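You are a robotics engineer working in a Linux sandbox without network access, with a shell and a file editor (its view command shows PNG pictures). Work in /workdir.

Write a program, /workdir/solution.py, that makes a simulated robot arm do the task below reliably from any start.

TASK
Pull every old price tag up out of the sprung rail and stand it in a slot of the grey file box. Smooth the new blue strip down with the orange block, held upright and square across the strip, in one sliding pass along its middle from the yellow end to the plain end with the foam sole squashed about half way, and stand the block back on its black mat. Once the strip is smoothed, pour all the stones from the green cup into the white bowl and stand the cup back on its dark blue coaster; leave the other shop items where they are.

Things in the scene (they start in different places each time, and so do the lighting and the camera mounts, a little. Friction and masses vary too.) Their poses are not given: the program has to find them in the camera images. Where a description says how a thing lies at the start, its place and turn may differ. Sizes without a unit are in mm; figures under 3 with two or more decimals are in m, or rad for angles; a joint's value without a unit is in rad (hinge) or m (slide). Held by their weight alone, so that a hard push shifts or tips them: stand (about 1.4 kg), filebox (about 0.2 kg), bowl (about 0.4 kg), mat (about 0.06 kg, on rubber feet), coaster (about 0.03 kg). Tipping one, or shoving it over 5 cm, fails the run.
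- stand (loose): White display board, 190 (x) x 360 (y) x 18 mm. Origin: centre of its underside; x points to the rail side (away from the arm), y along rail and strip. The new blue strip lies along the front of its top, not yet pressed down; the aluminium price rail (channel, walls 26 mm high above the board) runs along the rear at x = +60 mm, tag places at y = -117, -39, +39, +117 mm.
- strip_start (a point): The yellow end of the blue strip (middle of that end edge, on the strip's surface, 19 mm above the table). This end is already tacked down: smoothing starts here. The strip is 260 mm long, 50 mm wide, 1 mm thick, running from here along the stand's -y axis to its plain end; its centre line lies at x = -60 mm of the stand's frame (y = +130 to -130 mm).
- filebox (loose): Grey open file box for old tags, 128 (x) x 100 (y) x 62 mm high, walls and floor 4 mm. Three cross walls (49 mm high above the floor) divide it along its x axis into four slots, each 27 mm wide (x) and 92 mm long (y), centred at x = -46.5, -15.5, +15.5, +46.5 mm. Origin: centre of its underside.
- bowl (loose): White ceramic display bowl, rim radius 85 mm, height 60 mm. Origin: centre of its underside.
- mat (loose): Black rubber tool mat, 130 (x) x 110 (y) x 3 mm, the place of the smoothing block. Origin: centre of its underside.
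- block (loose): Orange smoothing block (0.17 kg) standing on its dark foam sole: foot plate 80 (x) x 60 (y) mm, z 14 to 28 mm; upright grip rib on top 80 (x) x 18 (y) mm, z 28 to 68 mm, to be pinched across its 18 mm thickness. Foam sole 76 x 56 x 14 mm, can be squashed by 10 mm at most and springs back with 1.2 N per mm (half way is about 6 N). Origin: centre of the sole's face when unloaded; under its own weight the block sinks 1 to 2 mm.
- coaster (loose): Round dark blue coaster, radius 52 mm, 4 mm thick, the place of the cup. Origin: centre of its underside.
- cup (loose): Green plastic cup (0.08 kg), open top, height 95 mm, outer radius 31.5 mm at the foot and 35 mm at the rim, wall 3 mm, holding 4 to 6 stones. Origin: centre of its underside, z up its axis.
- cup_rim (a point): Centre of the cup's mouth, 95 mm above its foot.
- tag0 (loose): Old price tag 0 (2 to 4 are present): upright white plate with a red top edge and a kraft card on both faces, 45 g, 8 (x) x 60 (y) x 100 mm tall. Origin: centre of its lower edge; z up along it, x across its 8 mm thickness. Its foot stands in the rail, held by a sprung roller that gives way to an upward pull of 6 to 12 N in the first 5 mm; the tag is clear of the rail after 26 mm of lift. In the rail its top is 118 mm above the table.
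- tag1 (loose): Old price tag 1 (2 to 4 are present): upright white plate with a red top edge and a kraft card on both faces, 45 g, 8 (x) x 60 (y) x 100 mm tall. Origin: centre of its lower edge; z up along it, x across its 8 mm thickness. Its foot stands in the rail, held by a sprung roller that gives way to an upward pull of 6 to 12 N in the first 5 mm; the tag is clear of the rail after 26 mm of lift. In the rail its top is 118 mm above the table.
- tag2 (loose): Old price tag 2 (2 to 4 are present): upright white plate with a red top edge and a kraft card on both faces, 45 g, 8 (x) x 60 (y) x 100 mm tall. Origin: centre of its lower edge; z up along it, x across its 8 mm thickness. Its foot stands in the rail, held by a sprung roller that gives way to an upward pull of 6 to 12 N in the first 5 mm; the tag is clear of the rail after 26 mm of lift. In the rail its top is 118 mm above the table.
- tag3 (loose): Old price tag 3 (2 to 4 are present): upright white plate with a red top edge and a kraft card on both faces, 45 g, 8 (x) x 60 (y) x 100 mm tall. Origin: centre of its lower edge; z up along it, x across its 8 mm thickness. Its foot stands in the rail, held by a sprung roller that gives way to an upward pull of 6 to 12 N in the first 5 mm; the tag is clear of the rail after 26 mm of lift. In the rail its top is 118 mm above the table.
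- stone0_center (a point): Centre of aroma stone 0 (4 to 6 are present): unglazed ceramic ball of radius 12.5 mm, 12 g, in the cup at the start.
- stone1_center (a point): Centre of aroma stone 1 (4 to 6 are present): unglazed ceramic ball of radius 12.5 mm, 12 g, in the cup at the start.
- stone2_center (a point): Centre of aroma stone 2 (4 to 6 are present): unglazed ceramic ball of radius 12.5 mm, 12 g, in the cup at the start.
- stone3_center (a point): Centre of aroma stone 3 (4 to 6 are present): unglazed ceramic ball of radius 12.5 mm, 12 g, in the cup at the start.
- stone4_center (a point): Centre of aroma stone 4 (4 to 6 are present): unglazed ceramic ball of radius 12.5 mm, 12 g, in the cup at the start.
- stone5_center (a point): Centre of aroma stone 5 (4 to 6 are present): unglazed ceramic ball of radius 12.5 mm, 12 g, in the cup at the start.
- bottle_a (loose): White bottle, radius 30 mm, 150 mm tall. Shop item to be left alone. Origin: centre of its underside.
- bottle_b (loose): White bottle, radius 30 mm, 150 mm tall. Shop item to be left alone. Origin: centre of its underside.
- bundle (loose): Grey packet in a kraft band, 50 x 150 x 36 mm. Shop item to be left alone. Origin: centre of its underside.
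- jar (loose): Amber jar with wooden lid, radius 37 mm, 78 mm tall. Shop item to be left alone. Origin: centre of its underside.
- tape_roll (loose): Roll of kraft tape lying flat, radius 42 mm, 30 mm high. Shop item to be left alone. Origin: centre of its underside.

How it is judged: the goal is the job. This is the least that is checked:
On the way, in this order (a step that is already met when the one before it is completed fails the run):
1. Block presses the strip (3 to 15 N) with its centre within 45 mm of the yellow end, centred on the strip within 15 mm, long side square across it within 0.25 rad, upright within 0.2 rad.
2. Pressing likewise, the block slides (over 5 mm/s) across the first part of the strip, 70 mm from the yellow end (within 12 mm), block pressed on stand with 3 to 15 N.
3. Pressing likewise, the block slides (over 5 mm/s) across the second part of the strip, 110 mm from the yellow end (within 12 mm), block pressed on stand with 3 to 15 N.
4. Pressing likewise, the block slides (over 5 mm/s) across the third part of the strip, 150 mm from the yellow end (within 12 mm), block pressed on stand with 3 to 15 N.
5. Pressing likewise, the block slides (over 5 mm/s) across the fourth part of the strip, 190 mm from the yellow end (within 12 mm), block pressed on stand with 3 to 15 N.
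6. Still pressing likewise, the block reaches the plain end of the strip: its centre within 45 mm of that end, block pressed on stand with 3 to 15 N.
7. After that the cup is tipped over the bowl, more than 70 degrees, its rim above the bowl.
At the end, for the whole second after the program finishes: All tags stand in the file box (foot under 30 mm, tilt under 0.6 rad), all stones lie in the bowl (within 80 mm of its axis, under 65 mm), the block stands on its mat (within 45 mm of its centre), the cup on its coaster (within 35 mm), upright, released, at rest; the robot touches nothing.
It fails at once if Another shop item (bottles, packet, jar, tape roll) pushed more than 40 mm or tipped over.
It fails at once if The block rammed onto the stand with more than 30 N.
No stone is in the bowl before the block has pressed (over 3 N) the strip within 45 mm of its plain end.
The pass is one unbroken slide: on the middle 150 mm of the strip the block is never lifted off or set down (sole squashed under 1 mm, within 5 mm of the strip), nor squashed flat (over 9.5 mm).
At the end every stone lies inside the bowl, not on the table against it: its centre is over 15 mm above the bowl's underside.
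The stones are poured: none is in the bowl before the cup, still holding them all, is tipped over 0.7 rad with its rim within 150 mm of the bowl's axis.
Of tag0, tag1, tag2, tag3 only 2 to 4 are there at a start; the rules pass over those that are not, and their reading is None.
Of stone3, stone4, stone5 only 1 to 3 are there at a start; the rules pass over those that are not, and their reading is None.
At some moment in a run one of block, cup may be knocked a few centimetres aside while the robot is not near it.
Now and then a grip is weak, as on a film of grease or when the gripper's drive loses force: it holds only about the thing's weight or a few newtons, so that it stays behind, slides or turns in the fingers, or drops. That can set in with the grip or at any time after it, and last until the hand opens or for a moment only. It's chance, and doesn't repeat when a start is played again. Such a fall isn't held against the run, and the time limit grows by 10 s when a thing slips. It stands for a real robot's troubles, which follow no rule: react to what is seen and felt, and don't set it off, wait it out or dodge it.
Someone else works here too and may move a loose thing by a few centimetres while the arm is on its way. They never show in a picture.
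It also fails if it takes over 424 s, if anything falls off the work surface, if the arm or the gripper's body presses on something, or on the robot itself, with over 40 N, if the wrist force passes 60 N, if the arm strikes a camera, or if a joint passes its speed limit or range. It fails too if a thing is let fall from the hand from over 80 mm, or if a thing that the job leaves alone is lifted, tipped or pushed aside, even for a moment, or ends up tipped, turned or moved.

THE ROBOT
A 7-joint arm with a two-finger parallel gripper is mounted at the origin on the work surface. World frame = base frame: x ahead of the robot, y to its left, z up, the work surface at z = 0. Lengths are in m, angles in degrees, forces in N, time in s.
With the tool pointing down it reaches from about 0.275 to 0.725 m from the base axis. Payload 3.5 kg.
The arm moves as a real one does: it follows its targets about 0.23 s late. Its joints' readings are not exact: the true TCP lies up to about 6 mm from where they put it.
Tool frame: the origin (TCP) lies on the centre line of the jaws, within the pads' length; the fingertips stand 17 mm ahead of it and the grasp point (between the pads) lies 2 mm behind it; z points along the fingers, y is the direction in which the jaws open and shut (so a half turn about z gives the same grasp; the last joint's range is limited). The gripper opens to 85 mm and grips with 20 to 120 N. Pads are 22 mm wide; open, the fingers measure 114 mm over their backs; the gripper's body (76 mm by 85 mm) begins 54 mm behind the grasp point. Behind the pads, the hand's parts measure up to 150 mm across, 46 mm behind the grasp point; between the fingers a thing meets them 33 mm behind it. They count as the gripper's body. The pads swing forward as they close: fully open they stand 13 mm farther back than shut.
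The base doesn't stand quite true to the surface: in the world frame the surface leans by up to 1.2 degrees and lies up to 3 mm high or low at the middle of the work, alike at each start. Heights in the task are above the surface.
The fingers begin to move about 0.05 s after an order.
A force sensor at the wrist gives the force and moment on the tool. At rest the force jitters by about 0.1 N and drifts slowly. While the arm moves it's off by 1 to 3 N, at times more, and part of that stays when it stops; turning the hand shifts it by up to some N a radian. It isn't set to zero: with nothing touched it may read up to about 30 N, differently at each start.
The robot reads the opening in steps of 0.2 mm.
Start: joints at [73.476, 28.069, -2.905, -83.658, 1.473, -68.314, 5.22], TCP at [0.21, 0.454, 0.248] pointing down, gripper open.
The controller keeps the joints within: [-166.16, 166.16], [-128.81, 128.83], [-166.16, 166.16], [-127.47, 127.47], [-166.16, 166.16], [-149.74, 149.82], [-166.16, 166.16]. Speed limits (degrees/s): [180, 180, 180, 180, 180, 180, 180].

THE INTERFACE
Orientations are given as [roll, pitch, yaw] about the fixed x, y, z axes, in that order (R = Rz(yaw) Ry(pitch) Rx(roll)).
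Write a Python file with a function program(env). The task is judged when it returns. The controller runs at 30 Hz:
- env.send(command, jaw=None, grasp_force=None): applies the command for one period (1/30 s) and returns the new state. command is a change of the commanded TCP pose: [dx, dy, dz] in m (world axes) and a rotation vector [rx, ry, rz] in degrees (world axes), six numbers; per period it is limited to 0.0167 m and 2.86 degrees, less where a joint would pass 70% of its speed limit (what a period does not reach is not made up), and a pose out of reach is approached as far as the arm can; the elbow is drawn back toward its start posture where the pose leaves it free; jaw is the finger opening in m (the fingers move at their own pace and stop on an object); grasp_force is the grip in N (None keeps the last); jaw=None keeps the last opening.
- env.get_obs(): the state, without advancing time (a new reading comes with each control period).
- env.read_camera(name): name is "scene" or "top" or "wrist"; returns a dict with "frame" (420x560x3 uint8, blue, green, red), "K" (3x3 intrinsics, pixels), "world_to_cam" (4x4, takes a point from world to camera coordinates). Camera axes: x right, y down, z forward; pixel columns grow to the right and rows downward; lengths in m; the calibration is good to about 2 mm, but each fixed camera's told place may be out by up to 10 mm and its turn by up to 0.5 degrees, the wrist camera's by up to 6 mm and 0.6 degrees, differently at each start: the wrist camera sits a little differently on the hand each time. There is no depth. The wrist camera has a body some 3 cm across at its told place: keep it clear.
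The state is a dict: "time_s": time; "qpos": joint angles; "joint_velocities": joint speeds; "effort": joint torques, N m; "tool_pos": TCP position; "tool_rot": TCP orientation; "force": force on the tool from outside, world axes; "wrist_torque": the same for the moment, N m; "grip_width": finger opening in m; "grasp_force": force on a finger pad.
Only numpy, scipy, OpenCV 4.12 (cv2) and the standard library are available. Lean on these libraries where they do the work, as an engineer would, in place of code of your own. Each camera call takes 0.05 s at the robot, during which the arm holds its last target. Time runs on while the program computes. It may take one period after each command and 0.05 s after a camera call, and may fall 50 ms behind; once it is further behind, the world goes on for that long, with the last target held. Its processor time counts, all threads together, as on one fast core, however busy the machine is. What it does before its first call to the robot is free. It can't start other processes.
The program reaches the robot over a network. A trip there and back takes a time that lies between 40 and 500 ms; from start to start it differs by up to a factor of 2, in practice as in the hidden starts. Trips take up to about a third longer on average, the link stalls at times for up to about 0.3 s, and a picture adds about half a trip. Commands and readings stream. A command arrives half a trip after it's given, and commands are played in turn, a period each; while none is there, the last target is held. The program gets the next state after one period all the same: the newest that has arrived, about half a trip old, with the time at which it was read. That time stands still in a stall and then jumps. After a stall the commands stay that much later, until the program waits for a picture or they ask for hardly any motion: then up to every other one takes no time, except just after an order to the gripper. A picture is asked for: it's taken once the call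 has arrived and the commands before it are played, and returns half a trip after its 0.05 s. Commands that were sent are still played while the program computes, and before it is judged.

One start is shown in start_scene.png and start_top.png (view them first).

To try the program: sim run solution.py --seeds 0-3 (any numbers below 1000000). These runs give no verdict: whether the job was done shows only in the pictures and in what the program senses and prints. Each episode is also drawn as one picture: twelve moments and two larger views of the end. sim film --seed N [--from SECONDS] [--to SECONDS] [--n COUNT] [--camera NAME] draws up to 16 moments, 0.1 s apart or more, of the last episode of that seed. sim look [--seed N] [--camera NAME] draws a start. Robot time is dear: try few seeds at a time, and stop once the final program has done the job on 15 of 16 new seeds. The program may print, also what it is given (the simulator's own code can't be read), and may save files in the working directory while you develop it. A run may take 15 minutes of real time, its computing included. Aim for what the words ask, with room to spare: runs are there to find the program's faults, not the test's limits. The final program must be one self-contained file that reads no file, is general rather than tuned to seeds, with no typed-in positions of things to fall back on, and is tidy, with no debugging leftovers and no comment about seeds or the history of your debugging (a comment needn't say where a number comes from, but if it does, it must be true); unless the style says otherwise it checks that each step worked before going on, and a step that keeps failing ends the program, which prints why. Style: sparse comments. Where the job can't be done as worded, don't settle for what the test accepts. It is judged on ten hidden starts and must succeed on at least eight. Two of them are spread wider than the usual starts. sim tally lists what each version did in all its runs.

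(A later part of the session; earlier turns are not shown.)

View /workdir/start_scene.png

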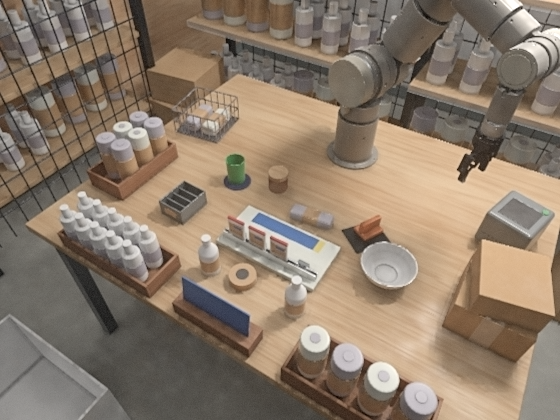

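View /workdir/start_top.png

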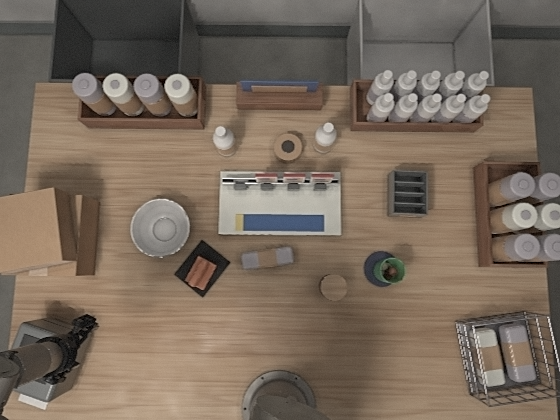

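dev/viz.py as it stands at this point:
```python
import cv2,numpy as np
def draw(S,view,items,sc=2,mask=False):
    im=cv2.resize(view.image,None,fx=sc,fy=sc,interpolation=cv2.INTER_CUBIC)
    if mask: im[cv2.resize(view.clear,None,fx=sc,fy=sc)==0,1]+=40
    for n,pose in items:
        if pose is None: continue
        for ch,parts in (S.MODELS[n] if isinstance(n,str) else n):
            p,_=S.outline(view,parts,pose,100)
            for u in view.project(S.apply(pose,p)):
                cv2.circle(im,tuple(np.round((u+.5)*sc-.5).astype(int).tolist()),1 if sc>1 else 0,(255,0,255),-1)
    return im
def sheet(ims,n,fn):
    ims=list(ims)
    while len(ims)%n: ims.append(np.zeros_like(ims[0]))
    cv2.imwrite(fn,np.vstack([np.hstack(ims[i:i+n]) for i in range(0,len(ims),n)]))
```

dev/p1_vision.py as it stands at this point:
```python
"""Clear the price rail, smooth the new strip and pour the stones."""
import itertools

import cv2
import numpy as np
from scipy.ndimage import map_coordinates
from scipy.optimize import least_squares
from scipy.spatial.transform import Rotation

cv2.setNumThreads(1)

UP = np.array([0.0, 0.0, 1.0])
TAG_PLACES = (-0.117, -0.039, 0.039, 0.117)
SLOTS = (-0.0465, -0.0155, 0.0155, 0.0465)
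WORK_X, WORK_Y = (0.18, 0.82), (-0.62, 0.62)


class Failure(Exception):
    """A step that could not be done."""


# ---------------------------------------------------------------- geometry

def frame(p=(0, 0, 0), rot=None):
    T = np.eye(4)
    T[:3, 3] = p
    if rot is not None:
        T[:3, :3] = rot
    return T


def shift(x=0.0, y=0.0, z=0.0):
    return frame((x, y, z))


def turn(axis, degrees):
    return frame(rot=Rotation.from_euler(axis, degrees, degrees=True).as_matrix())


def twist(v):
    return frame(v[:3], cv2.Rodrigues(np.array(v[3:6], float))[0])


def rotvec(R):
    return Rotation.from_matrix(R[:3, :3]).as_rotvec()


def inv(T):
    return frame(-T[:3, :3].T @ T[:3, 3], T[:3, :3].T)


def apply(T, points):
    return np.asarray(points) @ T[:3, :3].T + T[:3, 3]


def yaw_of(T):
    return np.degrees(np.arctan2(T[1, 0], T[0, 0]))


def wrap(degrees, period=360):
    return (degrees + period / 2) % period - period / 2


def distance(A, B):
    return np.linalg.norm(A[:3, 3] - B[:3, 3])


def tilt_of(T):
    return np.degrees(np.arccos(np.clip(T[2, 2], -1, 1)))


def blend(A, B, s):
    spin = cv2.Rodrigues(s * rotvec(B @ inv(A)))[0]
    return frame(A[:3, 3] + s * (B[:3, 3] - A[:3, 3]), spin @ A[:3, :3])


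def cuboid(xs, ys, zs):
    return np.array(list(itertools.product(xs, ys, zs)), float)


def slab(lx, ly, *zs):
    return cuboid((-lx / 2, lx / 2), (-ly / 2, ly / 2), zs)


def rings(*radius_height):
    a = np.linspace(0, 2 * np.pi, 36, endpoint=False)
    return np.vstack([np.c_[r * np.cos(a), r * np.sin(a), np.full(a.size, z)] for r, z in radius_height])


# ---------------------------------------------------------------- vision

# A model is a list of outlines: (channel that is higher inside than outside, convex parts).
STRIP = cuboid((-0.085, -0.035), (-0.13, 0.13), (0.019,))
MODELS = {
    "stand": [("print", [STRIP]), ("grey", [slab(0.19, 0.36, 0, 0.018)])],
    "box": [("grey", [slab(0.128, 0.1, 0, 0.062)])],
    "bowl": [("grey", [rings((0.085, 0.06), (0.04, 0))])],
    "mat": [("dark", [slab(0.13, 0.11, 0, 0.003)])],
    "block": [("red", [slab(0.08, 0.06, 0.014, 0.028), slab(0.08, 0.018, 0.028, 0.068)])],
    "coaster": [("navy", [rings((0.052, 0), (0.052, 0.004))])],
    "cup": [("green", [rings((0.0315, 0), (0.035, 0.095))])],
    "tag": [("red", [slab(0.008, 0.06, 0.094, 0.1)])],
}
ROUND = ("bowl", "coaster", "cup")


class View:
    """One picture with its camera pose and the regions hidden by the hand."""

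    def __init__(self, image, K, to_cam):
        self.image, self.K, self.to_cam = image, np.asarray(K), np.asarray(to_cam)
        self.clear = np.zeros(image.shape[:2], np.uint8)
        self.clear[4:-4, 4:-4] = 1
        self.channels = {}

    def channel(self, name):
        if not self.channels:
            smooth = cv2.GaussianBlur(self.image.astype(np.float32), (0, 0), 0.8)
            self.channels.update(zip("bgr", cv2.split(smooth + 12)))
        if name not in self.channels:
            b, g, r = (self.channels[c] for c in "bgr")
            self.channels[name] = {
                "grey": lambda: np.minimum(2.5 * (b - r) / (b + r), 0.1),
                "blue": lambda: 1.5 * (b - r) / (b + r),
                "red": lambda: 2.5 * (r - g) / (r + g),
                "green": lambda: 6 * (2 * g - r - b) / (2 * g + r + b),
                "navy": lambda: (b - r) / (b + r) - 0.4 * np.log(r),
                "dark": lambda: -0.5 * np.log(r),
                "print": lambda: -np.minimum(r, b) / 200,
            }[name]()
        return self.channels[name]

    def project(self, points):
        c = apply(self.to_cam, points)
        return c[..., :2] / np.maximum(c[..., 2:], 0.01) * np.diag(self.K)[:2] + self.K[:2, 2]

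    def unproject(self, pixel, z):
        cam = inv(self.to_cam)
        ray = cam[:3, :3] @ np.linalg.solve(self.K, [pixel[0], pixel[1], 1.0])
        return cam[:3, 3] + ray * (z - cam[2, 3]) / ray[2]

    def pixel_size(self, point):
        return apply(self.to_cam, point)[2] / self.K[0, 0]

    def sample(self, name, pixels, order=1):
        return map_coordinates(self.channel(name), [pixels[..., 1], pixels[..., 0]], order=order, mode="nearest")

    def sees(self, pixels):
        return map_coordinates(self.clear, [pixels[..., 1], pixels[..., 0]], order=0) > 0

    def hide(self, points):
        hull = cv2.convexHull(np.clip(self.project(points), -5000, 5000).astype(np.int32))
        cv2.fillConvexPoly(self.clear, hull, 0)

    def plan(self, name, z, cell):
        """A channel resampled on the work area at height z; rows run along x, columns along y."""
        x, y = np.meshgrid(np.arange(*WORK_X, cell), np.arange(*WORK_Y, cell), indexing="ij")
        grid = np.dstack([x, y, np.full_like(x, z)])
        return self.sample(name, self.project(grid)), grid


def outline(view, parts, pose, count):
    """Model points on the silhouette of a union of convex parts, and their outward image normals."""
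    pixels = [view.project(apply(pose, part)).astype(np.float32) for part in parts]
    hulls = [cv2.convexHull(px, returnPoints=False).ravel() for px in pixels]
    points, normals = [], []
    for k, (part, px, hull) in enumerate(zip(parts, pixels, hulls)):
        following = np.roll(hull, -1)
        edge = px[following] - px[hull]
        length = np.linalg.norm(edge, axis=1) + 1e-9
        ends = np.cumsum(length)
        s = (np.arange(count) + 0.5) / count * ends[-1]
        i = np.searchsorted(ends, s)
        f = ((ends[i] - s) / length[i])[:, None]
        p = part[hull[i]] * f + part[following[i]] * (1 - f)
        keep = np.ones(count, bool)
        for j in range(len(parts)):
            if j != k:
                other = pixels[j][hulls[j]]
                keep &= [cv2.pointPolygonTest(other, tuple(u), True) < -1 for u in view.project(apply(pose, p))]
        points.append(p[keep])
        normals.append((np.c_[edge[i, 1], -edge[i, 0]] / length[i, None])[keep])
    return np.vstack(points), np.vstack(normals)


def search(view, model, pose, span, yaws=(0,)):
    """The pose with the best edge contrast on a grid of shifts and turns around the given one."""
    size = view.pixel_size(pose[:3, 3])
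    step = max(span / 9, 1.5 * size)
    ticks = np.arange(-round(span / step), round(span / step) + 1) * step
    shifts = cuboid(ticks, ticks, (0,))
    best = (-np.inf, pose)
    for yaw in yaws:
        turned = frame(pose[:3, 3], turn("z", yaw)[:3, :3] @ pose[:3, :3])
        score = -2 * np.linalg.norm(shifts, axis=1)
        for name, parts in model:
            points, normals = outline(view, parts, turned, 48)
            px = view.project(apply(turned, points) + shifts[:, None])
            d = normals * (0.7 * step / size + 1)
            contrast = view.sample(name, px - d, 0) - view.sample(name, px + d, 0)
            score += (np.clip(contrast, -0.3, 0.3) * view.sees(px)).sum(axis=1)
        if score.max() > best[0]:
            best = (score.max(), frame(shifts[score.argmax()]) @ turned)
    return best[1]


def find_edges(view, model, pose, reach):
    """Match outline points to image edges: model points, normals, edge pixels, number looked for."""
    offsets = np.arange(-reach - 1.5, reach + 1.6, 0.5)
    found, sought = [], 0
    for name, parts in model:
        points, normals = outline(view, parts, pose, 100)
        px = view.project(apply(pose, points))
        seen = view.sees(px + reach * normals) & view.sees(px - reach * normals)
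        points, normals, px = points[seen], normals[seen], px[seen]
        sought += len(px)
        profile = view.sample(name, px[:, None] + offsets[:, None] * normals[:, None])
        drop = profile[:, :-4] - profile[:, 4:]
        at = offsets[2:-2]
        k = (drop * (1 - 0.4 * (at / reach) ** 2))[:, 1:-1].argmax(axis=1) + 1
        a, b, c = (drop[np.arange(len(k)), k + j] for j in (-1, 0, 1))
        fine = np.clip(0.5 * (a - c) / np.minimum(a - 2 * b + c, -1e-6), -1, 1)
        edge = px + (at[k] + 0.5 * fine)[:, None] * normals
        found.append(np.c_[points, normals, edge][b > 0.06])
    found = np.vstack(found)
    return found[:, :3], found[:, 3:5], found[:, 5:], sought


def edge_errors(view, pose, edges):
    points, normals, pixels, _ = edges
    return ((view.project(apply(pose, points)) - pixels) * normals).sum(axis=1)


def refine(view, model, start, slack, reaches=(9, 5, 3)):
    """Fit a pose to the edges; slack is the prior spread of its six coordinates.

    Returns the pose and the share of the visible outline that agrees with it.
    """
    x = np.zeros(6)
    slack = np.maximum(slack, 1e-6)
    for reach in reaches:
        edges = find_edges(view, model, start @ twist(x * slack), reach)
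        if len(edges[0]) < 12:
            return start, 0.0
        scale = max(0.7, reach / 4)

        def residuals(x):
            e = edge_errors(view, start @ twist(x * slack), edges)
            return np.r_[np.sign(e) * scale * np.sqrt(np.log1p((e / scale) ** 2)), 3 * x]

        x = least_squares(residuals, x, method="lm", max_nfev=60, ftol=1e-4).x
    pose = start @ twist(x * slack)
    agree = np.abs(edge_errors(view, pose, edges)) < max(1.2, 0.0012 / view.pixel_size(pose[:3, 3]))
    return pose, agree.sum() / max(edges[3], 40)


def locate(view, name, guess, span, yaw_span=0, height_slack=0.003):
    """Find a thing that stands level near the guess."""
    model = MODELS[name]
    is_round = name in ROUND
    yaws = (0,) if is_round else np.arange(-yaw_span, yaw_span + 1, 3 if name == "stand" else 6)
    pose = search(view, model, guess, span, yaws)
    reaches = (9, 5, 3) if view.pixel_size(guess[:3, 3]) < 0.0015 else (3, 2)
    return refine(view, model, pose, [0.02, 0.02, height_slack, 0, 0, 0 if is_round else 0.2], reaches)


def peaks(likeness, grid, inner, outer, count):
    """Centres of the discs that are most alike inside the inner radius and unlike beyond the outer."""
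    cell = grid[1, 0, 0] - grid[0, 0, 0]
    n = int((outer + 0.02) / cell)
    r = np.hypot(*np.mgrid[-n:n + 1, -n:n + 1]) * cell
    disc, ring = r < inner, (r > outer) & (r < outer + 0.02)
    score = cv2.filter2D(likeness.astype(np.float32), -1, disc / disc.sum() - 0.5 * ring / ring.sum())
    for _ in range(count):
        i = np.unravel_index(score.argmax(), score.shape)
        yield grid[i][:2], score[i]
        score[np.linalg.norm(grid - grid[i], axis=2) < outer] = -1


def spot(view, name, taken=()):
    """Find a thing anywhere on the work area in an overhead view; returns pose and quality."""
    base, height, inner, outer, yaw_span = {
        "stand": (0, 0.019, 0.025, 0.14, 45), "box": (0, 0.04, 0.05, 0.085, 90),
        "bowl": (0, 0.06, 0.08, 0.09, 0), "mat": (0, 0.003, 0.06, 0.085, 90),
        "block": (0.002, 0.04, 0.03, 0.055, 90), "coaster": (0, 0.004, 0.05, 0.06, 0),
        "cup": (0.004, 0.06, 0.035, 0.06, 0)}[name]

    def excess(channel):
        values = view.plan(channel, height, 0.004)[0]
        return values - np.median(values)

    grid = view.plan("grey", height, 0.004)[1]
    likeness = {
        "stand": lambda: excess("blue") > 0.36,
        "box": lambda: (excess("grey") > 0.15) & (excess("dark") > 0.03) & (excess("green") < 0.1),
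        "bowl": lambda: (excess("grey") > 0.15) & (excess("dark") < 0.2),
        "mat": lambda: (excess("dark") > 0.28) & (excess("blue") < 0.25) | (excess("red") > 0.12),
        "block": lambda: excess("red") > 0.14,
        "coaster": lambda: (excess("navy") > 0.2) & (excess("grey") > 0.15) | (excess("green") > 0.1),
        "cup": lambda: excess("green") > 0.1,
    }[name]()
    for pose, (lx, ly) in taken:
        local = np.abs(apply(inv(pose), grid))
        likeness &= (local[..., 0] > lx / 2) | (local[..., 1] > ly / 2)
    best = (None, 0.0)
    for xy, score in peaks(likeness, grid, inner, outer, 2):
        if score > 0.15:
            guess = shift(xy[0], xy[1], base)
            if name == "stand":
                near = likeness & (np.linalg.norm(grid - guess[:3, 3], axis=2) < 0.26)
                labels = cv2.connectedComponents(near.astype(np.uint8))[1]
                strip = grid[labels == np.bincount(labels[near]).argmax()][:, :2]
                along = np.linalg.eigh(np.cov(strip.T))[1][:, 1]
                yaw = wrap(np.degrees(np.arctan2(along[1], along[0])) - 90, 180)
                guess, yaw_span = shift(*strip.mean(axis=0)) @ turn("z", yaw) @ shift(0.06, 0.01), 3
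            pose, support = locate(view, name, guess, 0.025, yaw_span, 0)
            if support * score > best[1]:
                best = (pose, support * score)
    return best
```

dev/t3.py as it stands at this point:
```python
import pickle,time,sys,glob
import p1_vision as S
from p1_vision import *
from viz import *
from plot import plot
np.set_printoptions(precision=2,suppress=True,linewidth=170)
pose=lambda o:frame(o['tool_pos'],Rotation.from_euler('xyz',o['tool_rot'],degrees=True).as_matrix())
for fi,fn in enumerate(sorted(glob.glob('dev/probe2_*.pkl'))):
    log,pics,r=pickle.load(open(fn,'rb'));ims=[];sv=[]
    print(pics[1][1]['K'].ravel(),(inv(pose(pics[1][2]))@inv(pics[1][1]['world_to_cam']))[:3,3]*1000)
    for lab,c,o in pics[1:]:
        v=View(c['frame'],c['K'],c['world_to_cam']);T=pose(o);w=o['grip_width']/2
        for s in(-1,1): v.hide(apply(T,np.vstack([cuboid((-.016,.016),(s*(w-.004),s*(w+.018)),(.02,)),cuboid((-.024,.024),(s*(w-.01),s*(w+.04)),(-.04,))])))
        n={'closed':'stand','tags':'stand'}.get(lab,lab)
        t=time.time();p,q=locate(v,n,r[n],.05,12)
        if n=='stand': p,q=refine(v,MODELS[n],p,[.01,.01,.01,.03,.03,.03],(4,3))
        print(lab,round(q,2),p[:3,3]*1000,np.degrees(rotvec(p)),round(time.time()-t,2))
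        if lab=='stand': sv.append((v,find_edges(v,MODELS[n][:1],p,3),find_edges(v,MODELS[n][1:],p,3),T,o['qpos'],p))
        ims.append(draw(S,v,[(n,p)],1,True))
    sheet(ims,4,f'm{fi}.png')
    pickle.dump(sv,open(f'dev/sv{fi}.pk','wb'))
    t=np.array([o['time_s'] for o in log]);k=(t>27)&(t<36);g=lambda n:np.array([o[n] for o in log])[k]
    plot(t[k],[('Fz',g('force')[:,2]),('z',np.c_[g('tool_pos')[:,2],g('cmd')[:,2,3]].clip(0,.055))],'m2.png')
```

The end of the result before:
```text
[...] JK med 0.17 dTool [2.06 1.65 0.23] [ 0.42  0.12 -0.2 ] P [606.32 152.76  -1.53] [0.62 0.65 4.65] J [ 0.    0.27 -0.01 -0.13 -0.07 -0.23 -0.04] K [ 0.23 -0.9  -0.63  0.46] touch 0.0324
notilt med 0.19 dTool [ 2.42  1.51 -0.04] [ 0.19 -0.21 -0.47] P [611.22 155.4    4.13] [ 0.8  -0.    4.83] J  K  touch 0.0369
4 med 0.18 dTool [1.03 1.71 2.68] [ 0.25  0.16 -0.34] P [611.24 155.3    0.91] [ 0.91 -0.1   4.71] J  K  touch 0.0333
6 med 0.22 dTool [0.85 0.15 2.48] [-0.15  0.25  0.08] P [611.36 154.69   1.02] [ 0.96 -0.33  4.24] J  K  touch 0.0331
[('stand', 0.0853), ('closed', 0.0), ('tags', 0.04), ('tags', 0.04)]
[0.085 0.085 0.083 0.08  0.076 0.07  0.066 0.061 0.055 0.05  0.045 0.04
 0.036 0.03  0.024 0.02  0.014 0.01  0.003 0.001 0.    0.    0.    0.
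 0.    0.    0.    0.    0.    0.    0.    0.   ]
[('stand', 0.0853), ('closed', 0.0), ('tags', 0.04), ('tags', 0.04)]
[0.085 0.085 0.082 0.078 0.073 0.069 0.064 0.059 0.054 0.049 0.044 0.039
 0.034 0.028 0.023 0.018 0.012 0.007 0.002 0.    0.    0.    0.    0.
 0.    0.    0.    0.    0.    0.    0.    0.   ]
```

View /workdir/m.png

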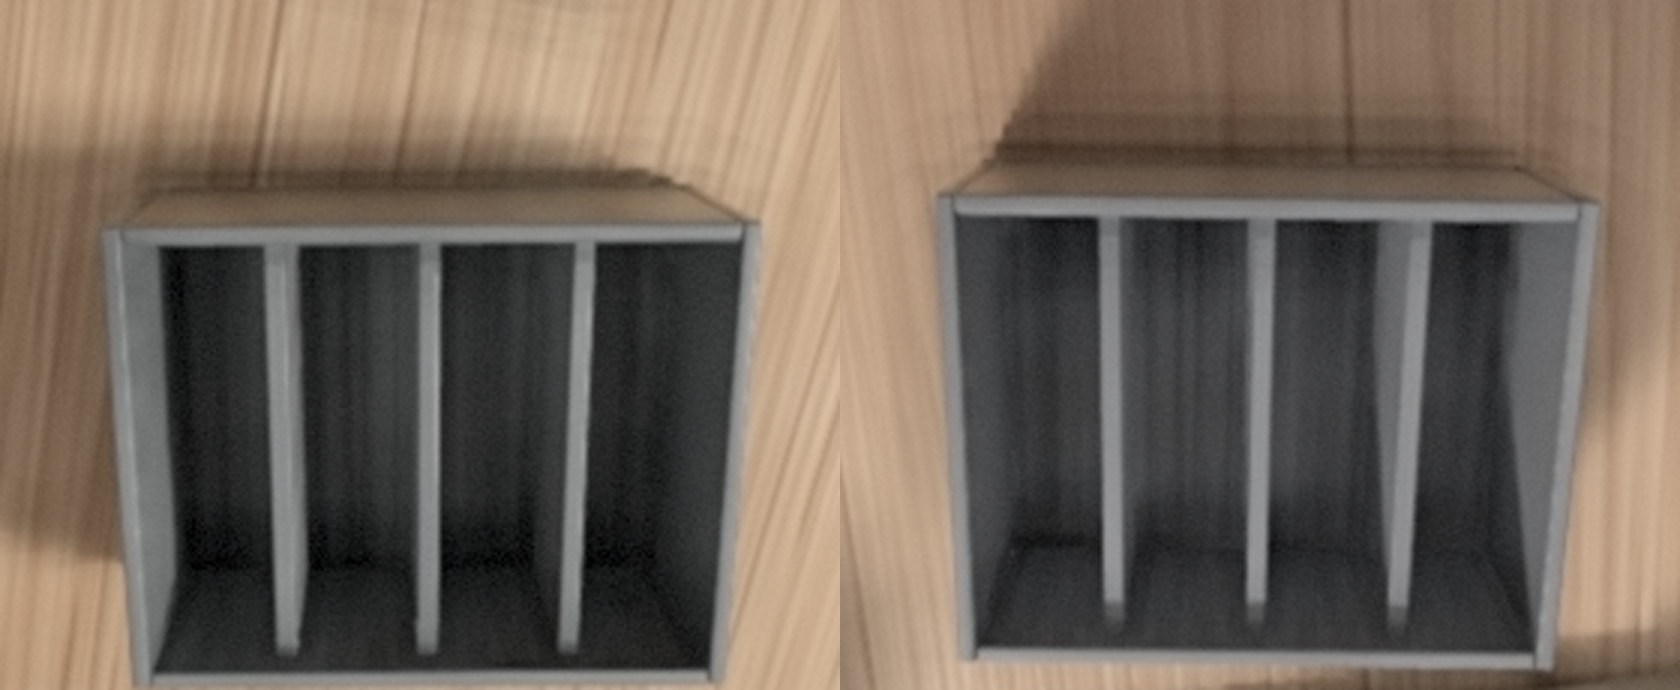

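```bash
cd /workdir; python3 - <<'E'
s=open('dev/p1_vision.py').read()
a=s.index('STRIP = cuboid');b=s.index('ROUND =')
s=s[:a]+'''MODELS = {
    "stand": [("print", [cuboid((-0.085, -0.035), (-0.13, 0.13), (0.019,))]),
              ("yellow", [cuboid((-0.085, -0.035), (0.106, 0.13), (0.019,))]),
              ("grey", [slab(0.19, 0.36, 0, 0.018)])],
    "box": [("grey", [slab(0.128, 0.1, 0.062)]), ("dark", [slab(0.12, 0.092, 0.062)]),
            ("light", [slab(0.004, 0.092, 0.053) + (x, 0, 0) for x in (-0.031, 0, 0.031)])],
    "bowl": [("grey", [rings((0.085, 0.06), (0.04, 0))])],
    "mat": [("dark", [slab(0.13, 0.11, 0, 0.003)])],
    "block": [("orange", [slab(0.08, 0.06, 0.014, 0.028), slab(0.08, 0.018, 0.028, 0.068)])],
    "coaster": [("navy", [rings((0.052, 0), (0.052, 0.004))])],
    "cup": [("green", [rings((0.0315, 0), (0.035, 0.095))])],
    "tag": [("orange", [slab(0.008, 0.06, 0.094, 0.1)])],
}
'''+s[b:]
s=s.replace('''                "dark": lambda''','''                "orange": lambda: (r - g) / 120,
                "yellow": lambda: (g - b) / 200,
                "light": lambda: 0.5 * np.log(g),
                "dark": lambda''')
open('dev/p1_vision.py','w').write(s)
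E
cat > dev/t5.py <<'E'
import pickle,time,sys,glob
import p1_vision as S
from p1_vision import *
from viz import *
np.set_printoptions(precision=2,suppress=True,linewidth=170)
pose=lambda o:frame(o['tool_pos'],Rotation.from_euler('xyz',o['tool_rot'],degrees=True).as_matrix())
ims=[]
for fi,fn in enumerate(sorted(glob.glob('dev/probe2_*.pkl'))):
    log,pics,r=pickle.load(open(fn,'rb'))
    for k,(lab,c,o) in enumerate(pics[1:]):
        v=View(c['frame'],c['K'],c['world_to_cam']);T=pose(o);w=o['grip_width']/2;tip=.017-.013*(w/.0425)**2
        for s in(-1,1): v.hide(apply(T,np.vstack([cuboid((-.014,.014),(s*(w-.003),s*(w+.014)),(tip+.002,)),cuboid((-.02,.02),(s*(w-.008),s*.08),(-.045,))])))
        n={'closed':'stand','tags':'stand'}.get(lab,lab)
        p,q=locate(v,n,r[n],.05,12);it=[(n,p)]
        if n=='stand': p,q=refine(v,MODELS[n],p,[.01,.01,.01,.03,.03,.03],(4,3))
        print(lab,round(q,2),p[:3,3]*1000,np.degrees(rotvec(p)))
        if lab=='tags' or k==5:
            for y in TAG_PLACES:
                g=p@shift(.06,y,.018);t,q=refine(v,MODELS['tag'],g,[.005,.005,.002,0,0,.02]);print('   tag',y,round(q,2),(inv(g)@t)[:3,3]*1000);it.append(('tag',t))
        if lab in('tags','block','box','cup') :ims.append(draw(S,v,it,2,True)[100:800,300:900])
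sheet(ims[:7]+ims[7:8]+ims[11:],4,'m.png')
E
python3 dev/t5.py
```

View /workdir/m.png

```bash
cd /workdir; cat > dev/ik.py <<'E'
from p1_vision import *
import pickle,glob
np.set_printoptions(precision=0,suppress=True,linewidth=170)
LINKS=[(0,0,.3448),(0,0,0),(0,.1194,.4166),(0,-.0994,0),(0,0,.3312),(0,-.076,0),(0,0,0)]
def fkj(q):
    T=np.eye(4);ax=[];pp=[]
    for i,(l,s) in enumerate(zip(LINKS,(1,1,1,-1,1,-1,1))):
        a=np.array([0,i%2,1-i%2])*s;T=T@twist(np.r_[l,a*q[i]]);ax.append(T[:3,:3]@a);pp.append(T[:3,3])
    T=T@twist([0,0,.3441,0,0,np.pi]);ax=np.array(ax)
    return T,np.c_[np.cross(ax,T[:3,3]-pp),ax].T
Q0=np.radians([73.476, 28.069, -2.905, -83.658, 1.473, -68.314, 5.22])
def stepik(q,G,k):
    for it in range(2):
        T,J=fkj(q);e=np.r_[G[:3,3]-T[:3,3],cv2.Rodrigues(G[:3,:3]@T[:3,:3].T)[0].ravel()];Ji=J.T@np.linalg.inv(J@J.T+1e-5*np.eye(6))
        q=q+Ji@e+(np.eye(7)-Ji@J)@(Q0-q)*k*(it==0)
    return q
if __name__=='__main__':
    log=pickle.load(open(sorted(glob.glob('dev/probe2_*.pkl'))[0],'rb'))[0]
    for k in(0,.003,.01,.03,.1):
        q=Q0.copy();E=[]
        for o in log:
            q=stepik(q,frame(o['tool_pos'],Rotation.from_euler('xyz',o['tool_rot'],degrees=True).as_matrix()),k);E.append(np.degrees(q)-o['qpos'])
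        print(k,np.abs(E).max(0))
    for k in (.005,.1):
      for x,y in((.6,.35),(.45,.47),(.68,.22),(.5,.28),(.6,-.35),(.45,-.47),(.68,-.22),(.5,-.28)):
        for d in (30,45,60):
            az=np.degrees(np.arctan2(y,x));yaw=az+np.sign(y)*d
            G=lambda t,z:shift(x,y,z)@turn('z',yaw)@turn('y',-t)@turn('x',180)
            q=Q0.copy();A=fkj(q)[0]
            M=shift(.45,0,.2)@turn('x',180)
            for s in np.linspace(0,1,30):q=stepik(q,blend(A,M,s),k)
            for s in np.linspace(0,1,30):q=stepik(q,blend(M,G(0,.17),s),k)
            qs=[]
            for t in np.arange(0,74,2):q=stepik(q,G(t,max(.11,.17-t*.0012)),k);qs.append(np.degrees(q))
            print(k,x,y,d,qs[0],qs[-1],'rate %.1f'%(np.abs(np.diff(qs,axis=0)).max()/2))
E
python3 dev/ik.py
```

```text
stand 0.91 [598.44 101.16   4.01] [ 0.07  0.1  -4.8 ]
stand 0.82 [598.42 102.86   2.44] [ 0.2   0.36 -4.57]
stand 0.95 [601.19 105.41   1.11] [ 0.27 -0.03 -4.67]
stand 0.91 [601.67 104.03   1.38] [ 0.04  0.33 -4.71]
stand 0.99 [597.72 105.01   2.57] [ 0.39  0.12 -4.71]
stand 0.78 [597.62 102.92   2.57] [ 0.15  0.34 -4.76]
   tag -0.117 0.75 [ 0.92 -2.38 -0.09]
   tag -0.039 0.6 [ 1.14 -2.46 -0.38]
   tag 0.039 0.95 [ 1.21 -1.67  0.56]
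   tag 0.117 0.72 [ 1.97 -0.2  -0.15]
stand 0.79 [598.43 102.74   1.69] [ 0.65  0.65 -4.66]
stand 1.0 [597.79 101.18   1.26] [ 0.48  0.32 -4.7 ]
closed 0.7 [597.7  100.81   1.4 ] [ 0.17  0.12 -4.56]
tags 0.98 [597.91  99.44   2.75] [ 0.49 -0.48 -4.66]
   tag -0.117 1.0 [ 0.88 -0.63 -0.1 ]
   tag -0.039 1.0 [ 0.89 -1.54 -0.77]
   tag 0.039 1.0 [ 0.86 -1.34  0.33]
   tag 0.117 0.0 [0. 0. 0.]
tags 0.81 [597.92  99.17   2.76] [ 0.61 -0.19 -4.66]
   tag -0.117 0.0 [0. 0. 0.]
   tag -0.039 1.0 [ 0.4  -0.3  -0.22]
   tag 0.039 0.98 [ 0.37 -0.63 -0.  ]
   tag 0.117 1.0 [ 0.42 -0.59 -0.21]
bowl 0.96 [ 651.71 -290.26   -3.02] [ 0.  0. -0.]
block 0.93 [ 483.4  -261.49    0.23] [ 0.    0.   13.74]
block 0.91 [ 482.84 -261.44   -1.04] [ 0.   -0.   13.73]
cup 0.82 [343.26 379.8    9.68] [ 0. -0. -0.]
cup 0.88 [343.44 379.65  10.24] [ 0. -0.  0.]
box 0.44 [531.39 437.56   4.71] [ 0.   -0.   10.92]
stand 0.94 [610.52 154.62   4.65] [ 0.25 -0.22  4.32]
stand 0.89 [609.55 156.37   3.57] [-0.11  0.07  4.61]
stand 0.9 [611.6  158.7    2.38] [0.32 0.02 4.42]
stand 0.91 [611.95 157.43   4.46] [-0.15 -0.16  4.47]
stand 0.99 [609.15 158.49   3.83] [ 0.39 -0.36  4.53]
stand 0.84 [608.8  156.54   3.27] [ 0.48 -0.13  4.29]
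   tag -0.117 0.0 [0. 0. 0.]
   tag -0.039 1.0 [ 0.4  -1.52  0.38]
   tag 0.039 0.0 [0. 0. 0.]
   tag 0.117 0.91 [ 1.18 -0.2  -0.35]
stand 0.78 [608.03 156.41   3.52] [0.19 0.34 4.46]
stand 1.0 [609.75 154.94   2.62] [ 0.46 -0.13  4.37]
closed 0.65 [609.66 154.83   1.5 ] [ 0.07 -0.05  4.39]
tags 1.0 [610.08 153.27   2.49] [ 0.79 -0.29  4.3 ]
   tag -0.117 0.0 [0. 0. 0.]
   tag -0.039 1.0 [-0.02 -1.65 -0.2 ]
   tag 0.039 0.0 [0. 0. 0.]
   tag 0.117 0.0 [0. 0. 0.]
tags 0.81 [609.15 153.51   2.52] [ 0.8  -0.26  4.38]
   tag -0.117 0.0 [0. 0. 0.]
   tag -0.039 0.98 [-0.07 -0.81  0.05]
   tag 0.039 0.0 [0. 0. 0.]
   tag 0.117 1.0 [ 0.14 -0.91 -0.05]
bowl 0.99 [ 457.04 -466.11   -4.38] [-0. -0. -0.]
block 0.89 [ 420.81 -297.59    0.52] [-0.    0.   16.18]
block 0.92 [ 419.83 -297.39   -0.89] [-0.   -0.   16.17]
cup 0.76 [378.86 281.21   3.57] [ 0. -0.  0.]
cup 0.81 [378.13 281.37   3.81] [ 0. -0.  0.]
box 0.92 [566.98 429.51   6.4 ] [ 0.   -0.   -5.12]
```

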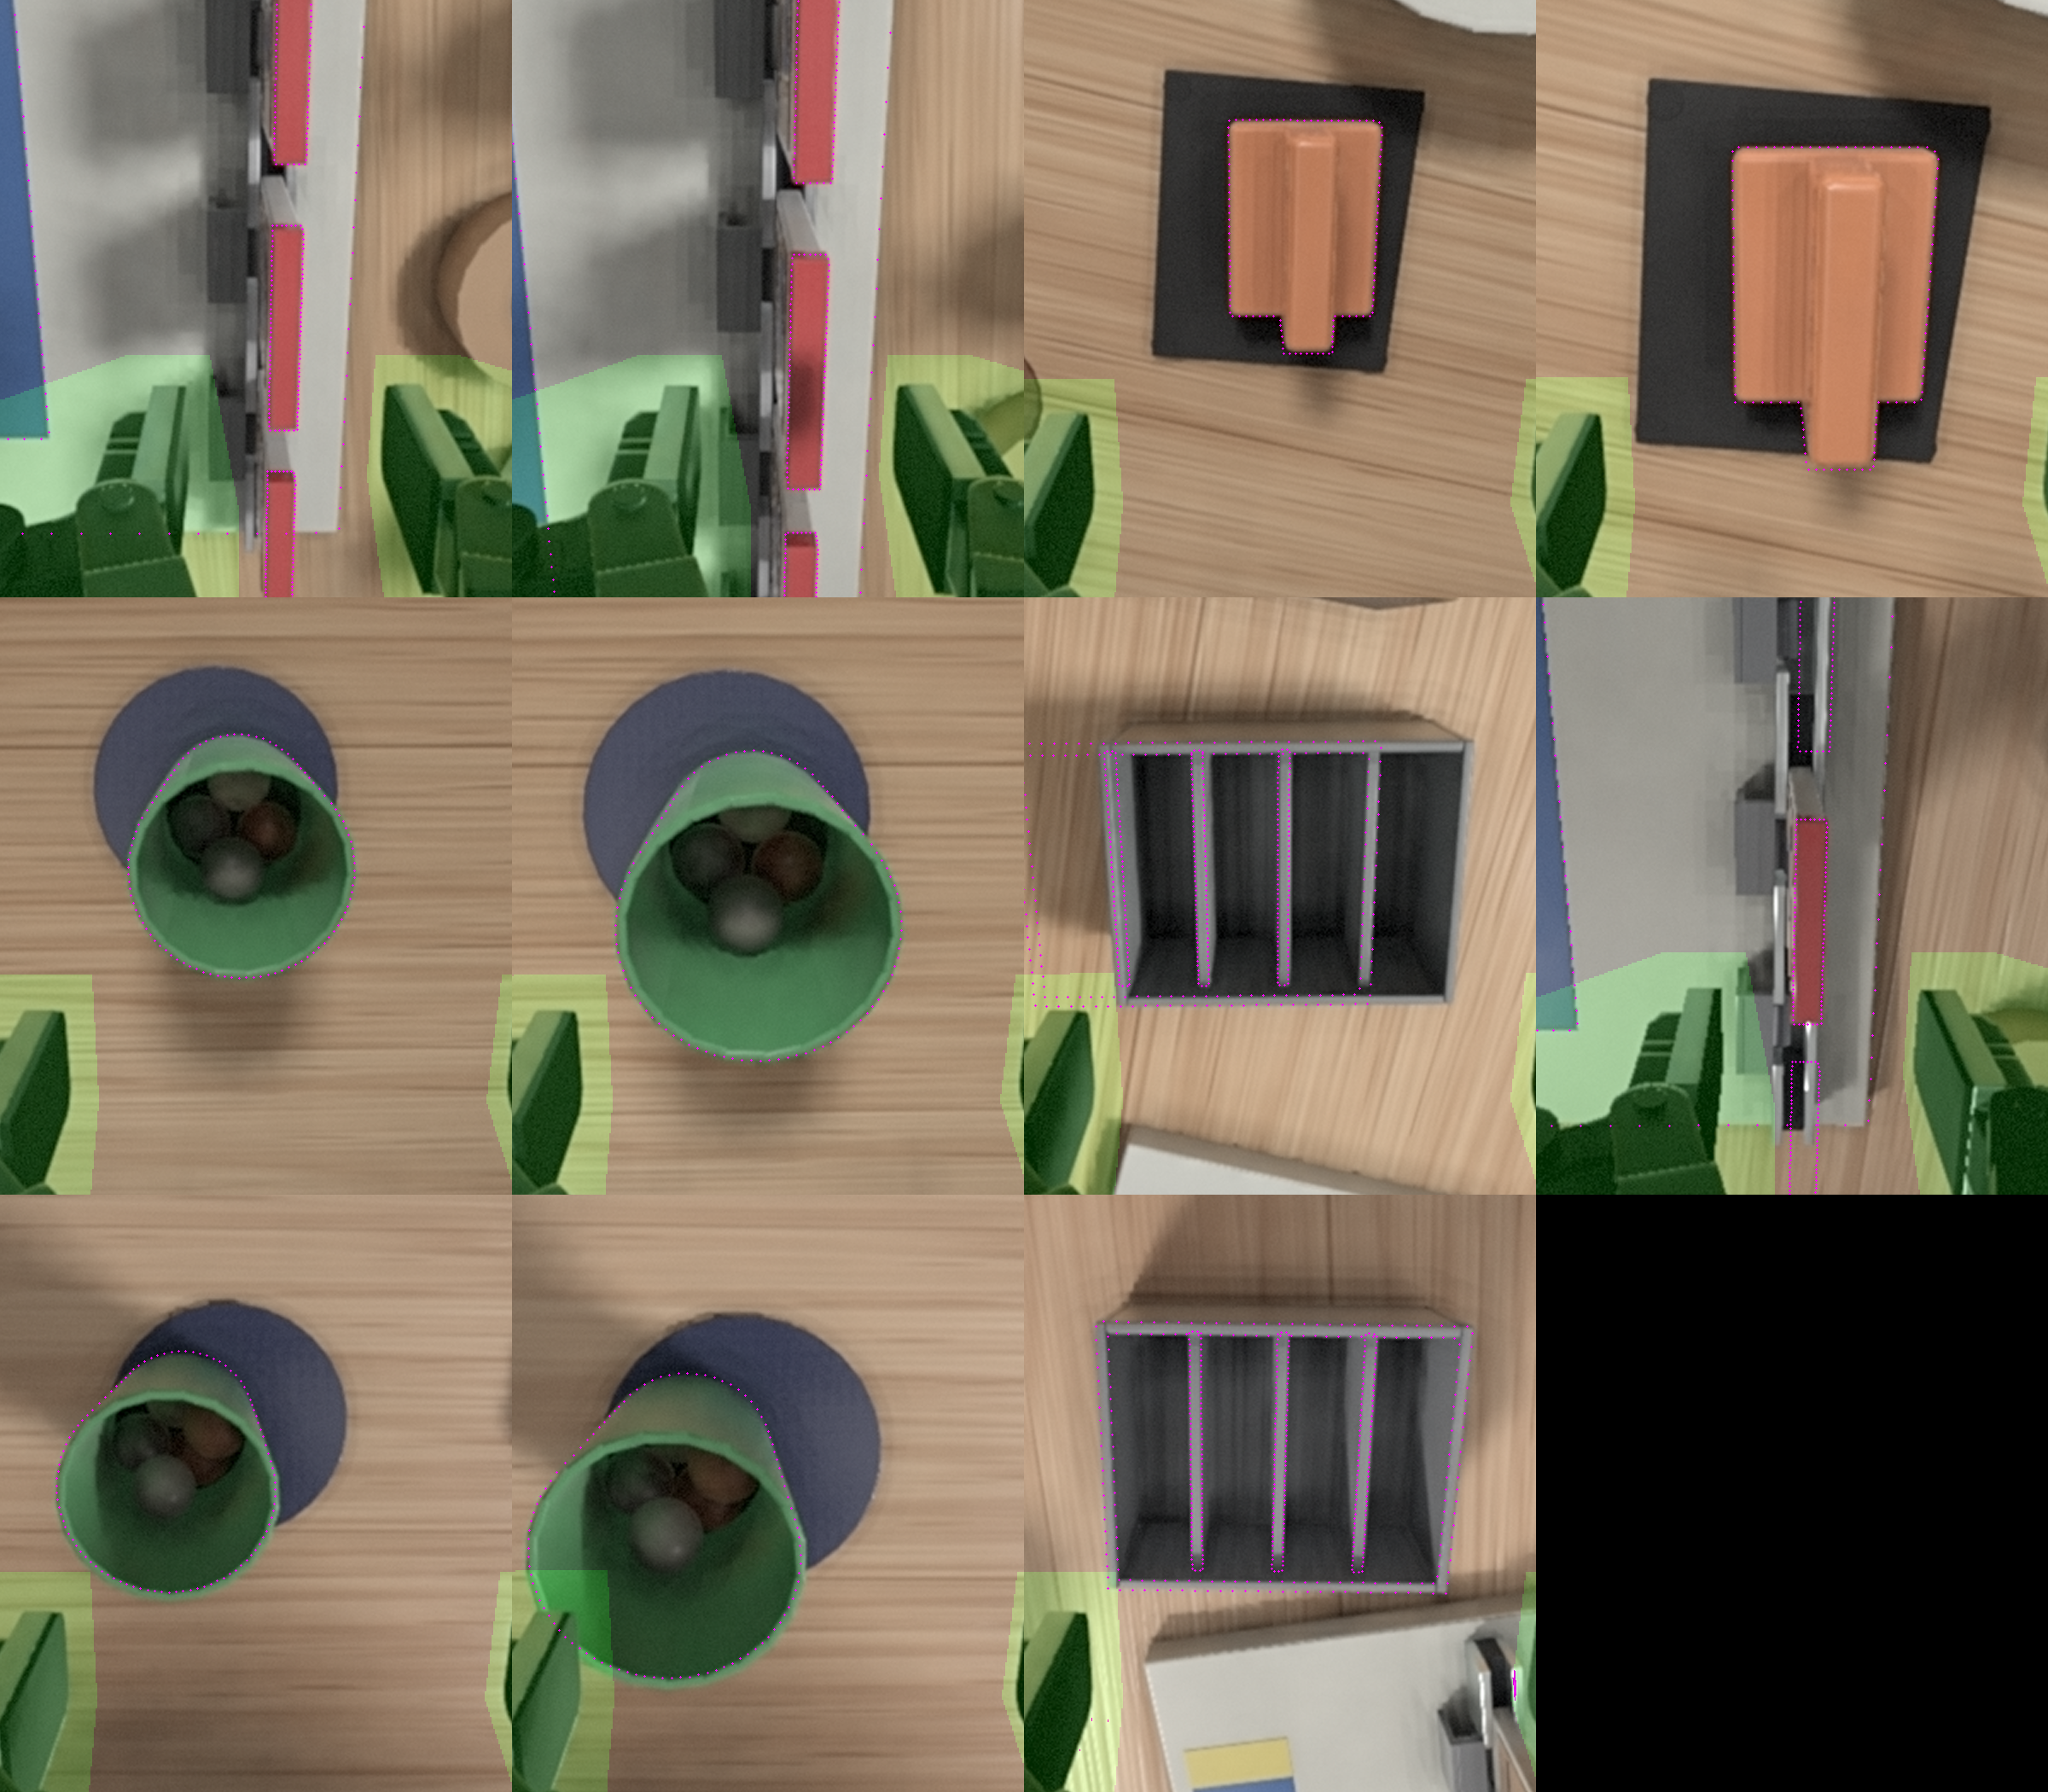

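```text
0 [15. 13. 33. 14. 26.  8. 20.]
0.003 [13. 11. 28. 12. 20.  7. 16.]
0.01 [12.  9. 25. 11. 18.  6. 15.]
0.03 [12.  9. 24. 11. 19.  6. 16.]
0.1 [12.  9. 25. 11. 21.  6. 17.]
0.005 0.6 0.35 30 [ 32.  57.   9. -40.  -8. -83. -22.] [ -47.   75.   84. -120.   36.   12. -113.] rate 3.0
0.005 0.6 0.35 45 [ 31.  56.  13. -42. -10. -82. -36.] [ -29.   63.   51.  -95.   58.  -33. -131.] rate 1.9
0.005 0.6 0.35 60 [ 29.  55.  16. -44. -13. -82. -50.] [ -21.   65.   43.  -76.   43.  -55. -117.] rate 1.3
0.005 0.45 0.47 30 [ 48.  49.   8. -57.  -6. -74. -22.] [ -35.   75.   86. -130.   30.   17. -106.] rate 3.3
0.005 0.45 0.47 45 [ 46.  48.  11. -59.  -9. -74. -35.] [ -21.   63.   56. -104.   58.  -29. -135.] rate 2.0
0.005 0.45 0.47 60 [ 44.  47.  15. -60. -11. -73. -49.] [ -10.   63.   46.  -86.   43.  -51. -122.] rate 1.3
0.005 0.68 0.22 30 [ 20.  62.  10. -29.  -9. -89. -23.] [ -57.   75.   82. -115.   43.    9. -121.] rate 2.9
0.005 0.68 0.22 45 [ 19.  61.  13. -31. -12. -88. -37.] [ -38.   63.   47.  -90.   59.  -35. -130.] rate 2.2
0.005 0.68 0.22 60 [ 18.  60.  17. -33. -14. -88. -51.] [ -30.   66.   41.  -70.   43.  -57. -116.] rate 1.6
0.005 0.5 0.28 30 [ 36.  42.  -2. -74.   1. -64. -25.] [ -30.   60.   28. -121.  107.  -48. -185.] rate 9.0
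0.005 0.5 0.28 45 [ 34.  40.   2. -76.  -1. -64. -39.] [ -35.   58.   39. -110.   74.  -41. -154.] rate 2.4
0.005 0.5 0.28 60 [ 32.  39.   5. -77.  -3. -63. -52.] [ -29.   59.   37.  -95.   53.  -55. -135.] rate 1.5
0.005 0.6 -0.35 30 [-23.  65. -14. -30.  12. -86.  31.] [ 25. 111. -68. -85.  49.   8.  59.] rate 2.3
0.005 0.6 -0.35 45 [-22.  66. -16. -28.  15. -86.  45.] [ 24. 116. -76. -76.  23. -16.  95.] rate 1.9
0.005 0.6 -0.35 60 [-22.  67. -19. -27.  18. -86.  60.] [ 19. 108. -68. -61.   3. -40. 111.] rate 1.5
0.005 0.45 -0.47 30 [-35.  60. -22. -44.  19. -78.  27.] [ 14. 108. -63. -91.  58.  11.  49.] rate 1.9
0.005 0.45 -0.47 45 [-34.  62. -24. -43.  22. -79.  40.] [ 13. 117. -75. -82.  33. -15.  88.] rate 1.6
0.005 0.45 -0.47 60 [-34.  63. -27. -42.  24. -79.  55.] [  8. 111. -72. -68.  13. -38. 106.] rate 1.2
0.005 0.68 -0.22 30 [-12.  69.  -8. -20.   7. -91.  33.] [ 35. 113. -70. -82.  45.   7.  64.] rate 3.1
0.005 0.68 -0.22 45 [-12.  70. -11. -19.  10. -92.  47.] [ 34. 115. -76. -73.  18. -16.  99.] rate 2.7
0.005 0.68 -0.22 60 [-12.  71. -14. -18.  13. -92.  62.] [ 29. 107. -66. -58.  -3. -42. 114.] rate 2.0
0.005 0.5 -0.28 30 [-12.  52. -25. -64.  21. -68.  22.] [  39.  101.  -54. -102.   66.   18.   39.] rate 1.6
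0.005 0.5 -0.28 45 [-11.  53. -28. -63.  24. -69.  36.] [ 41. 118. -71. -92.  40. -14.  83.] rate 1.5
0.005 0.5 -0.28 60 [-11.  54. -31. -62.  27. -70.  49.] [ 35. 113. -70. -80.  21. -35. 102.] rate 1.2
0.1 0.6 0.35 30 [ 31.  57.  12. -42. -10. -83. -21.] [ -34.   62.   66. -129.  -21.   29.  -48.] rate 3.1
0.1 0.6 0.35 45 [ 30.  56.  14. -43. -12. -82. -36.] [ -28.   62.   48.  -94.   60.  -34. -132.] rate 1.9
0.1 0.6 0.35 60 [ 29.  55.  17. -44. -14. -82. -50.] [ -18.   65.   39.  -74.   46.  -57. -119.] rate 1.3
0.1 0.45 0.47 30 [ 47.  49.   9. -58.  -7. -74. -21.] [ -17.   59.   60. -137.  -27.   37.  -42.] rate 3.3
0.1 0.45 0.47 45 [ 46.  48.  12. -59.  -9. -74. -35.] [ -21.   63.   56. -104.   57.  -28. -135.] rate 2.0
0.1 0.45 0.47 60 [ 44.  47.  15. -60. -11. -73. -49.] [  -8.   63.   42.  -84.   46.  -54. -124.] rate 1.3
0.1 0.68 0.22 30 [ 19.  61.  14. -31. -12. -88. -22.] [ -47.   64.   69. -126.  -16.   24.  -53.] rate 3.0
0.1 0.68 0.22 45 [ 18.  60.  16. -33. -14. -88. -36.] [ -34.   62.   42.  -88.   63.  -39. -132.] rate 2.3
0.1 0.68 0.22 60 [ 17.  60.  19. -34. -16. -88. -50.] [ -28.   66.   37.  -68.   47.  -59. -117.] rate 1.6
0.1 0.5 0.28 30 [ 35.  41.  -1. -75.   1. -64. -25.] [   6.   65.  -19. -109.  117.  -84. -165.] rate 8.2
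0.1 0.5 0.28 45 [ 34.  40.   2. -76.  -1. -64. -38.] [ -13.   58.    8. -101.   87.  -64. -158.] rate 2.6
0.1 0.5 0.28 60 [ 32.  39.   5. -77.  -4. -63. -52.] [ -21.   59.   25.  -91.   60.  -62. -140.] rate 1.6
0.1 0.6 -0.35 30 [-24.  63.  -5. -33.   5. -85.  33.] [ 25. 110. -68. -83.  58.   7.  49.] rate 2.3
0.1 0.6 -0.35 45 [-24.  63.  -7. -32.   7. -85.  47.] [ 24. 117. -77. -75.  27. -16.  92.] rate 2.0
0.1 0.6 -0.35 60 [-23.  64.  -9. -31.   8. -85.  62.] [ 19. 107. -66. -62.  -2. -40. 114.] rate 1.5
0.1 0.45 -0.47 30 [-36.  58. -15. -47.  13. -77.  29.] [ 14. 106. -63. -90.  63.  11.  42.] rate 1.9
0.1 0.45 -0.47 45 [-36.  58. -17. -46.  15. -77.  43.] [ 13. 117. -76. -81.  34. -15.  87.] rate 1.6
0.1 0.45 -0.47 60 [-35.  59. -19. -45.  16. -78.  58.] [  9. 109. -68. -69.   7. -37. 110.] rate 1.3
0.1 0.68 -0.22 30 [-14.  66.   1. -24.  -1. -90.  35.] [ 35. 111. -71. -80.  55.   6.  52.] rate 3.1
0.1 0.68 -0.22 45 [-13.  66.  -1. -23.   1. -90.  49.] [ 33. 116. -78. -72.  24. -17.  94.] rate 2.7
0.1 0.68 -0.22 60 [-13.  67.  -2. -22.   2. -91.  64.] [ 29. 106. -64. -58.  -6. -42. 116.] rate 2.1
0.1 0.5 -0.28 30 [-14.  49. -21. -66.  17. -67.  25.] [  38.   98.  -52. -102.   69.   21.   33.] rate 1.7
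0.1 0.5 -0.28 45 [-13.  50. -23. -65.  19. -68.  39.] [ 41. 118. -72. -92.  43. -14.  81.] rate 1.6
0.1 0.5 -0.28 60 [-12.  52. -25. -64.  21. -68.  52.] [ 36. 112. -69. -81.  18. -34. 105.] rate 1.3
```

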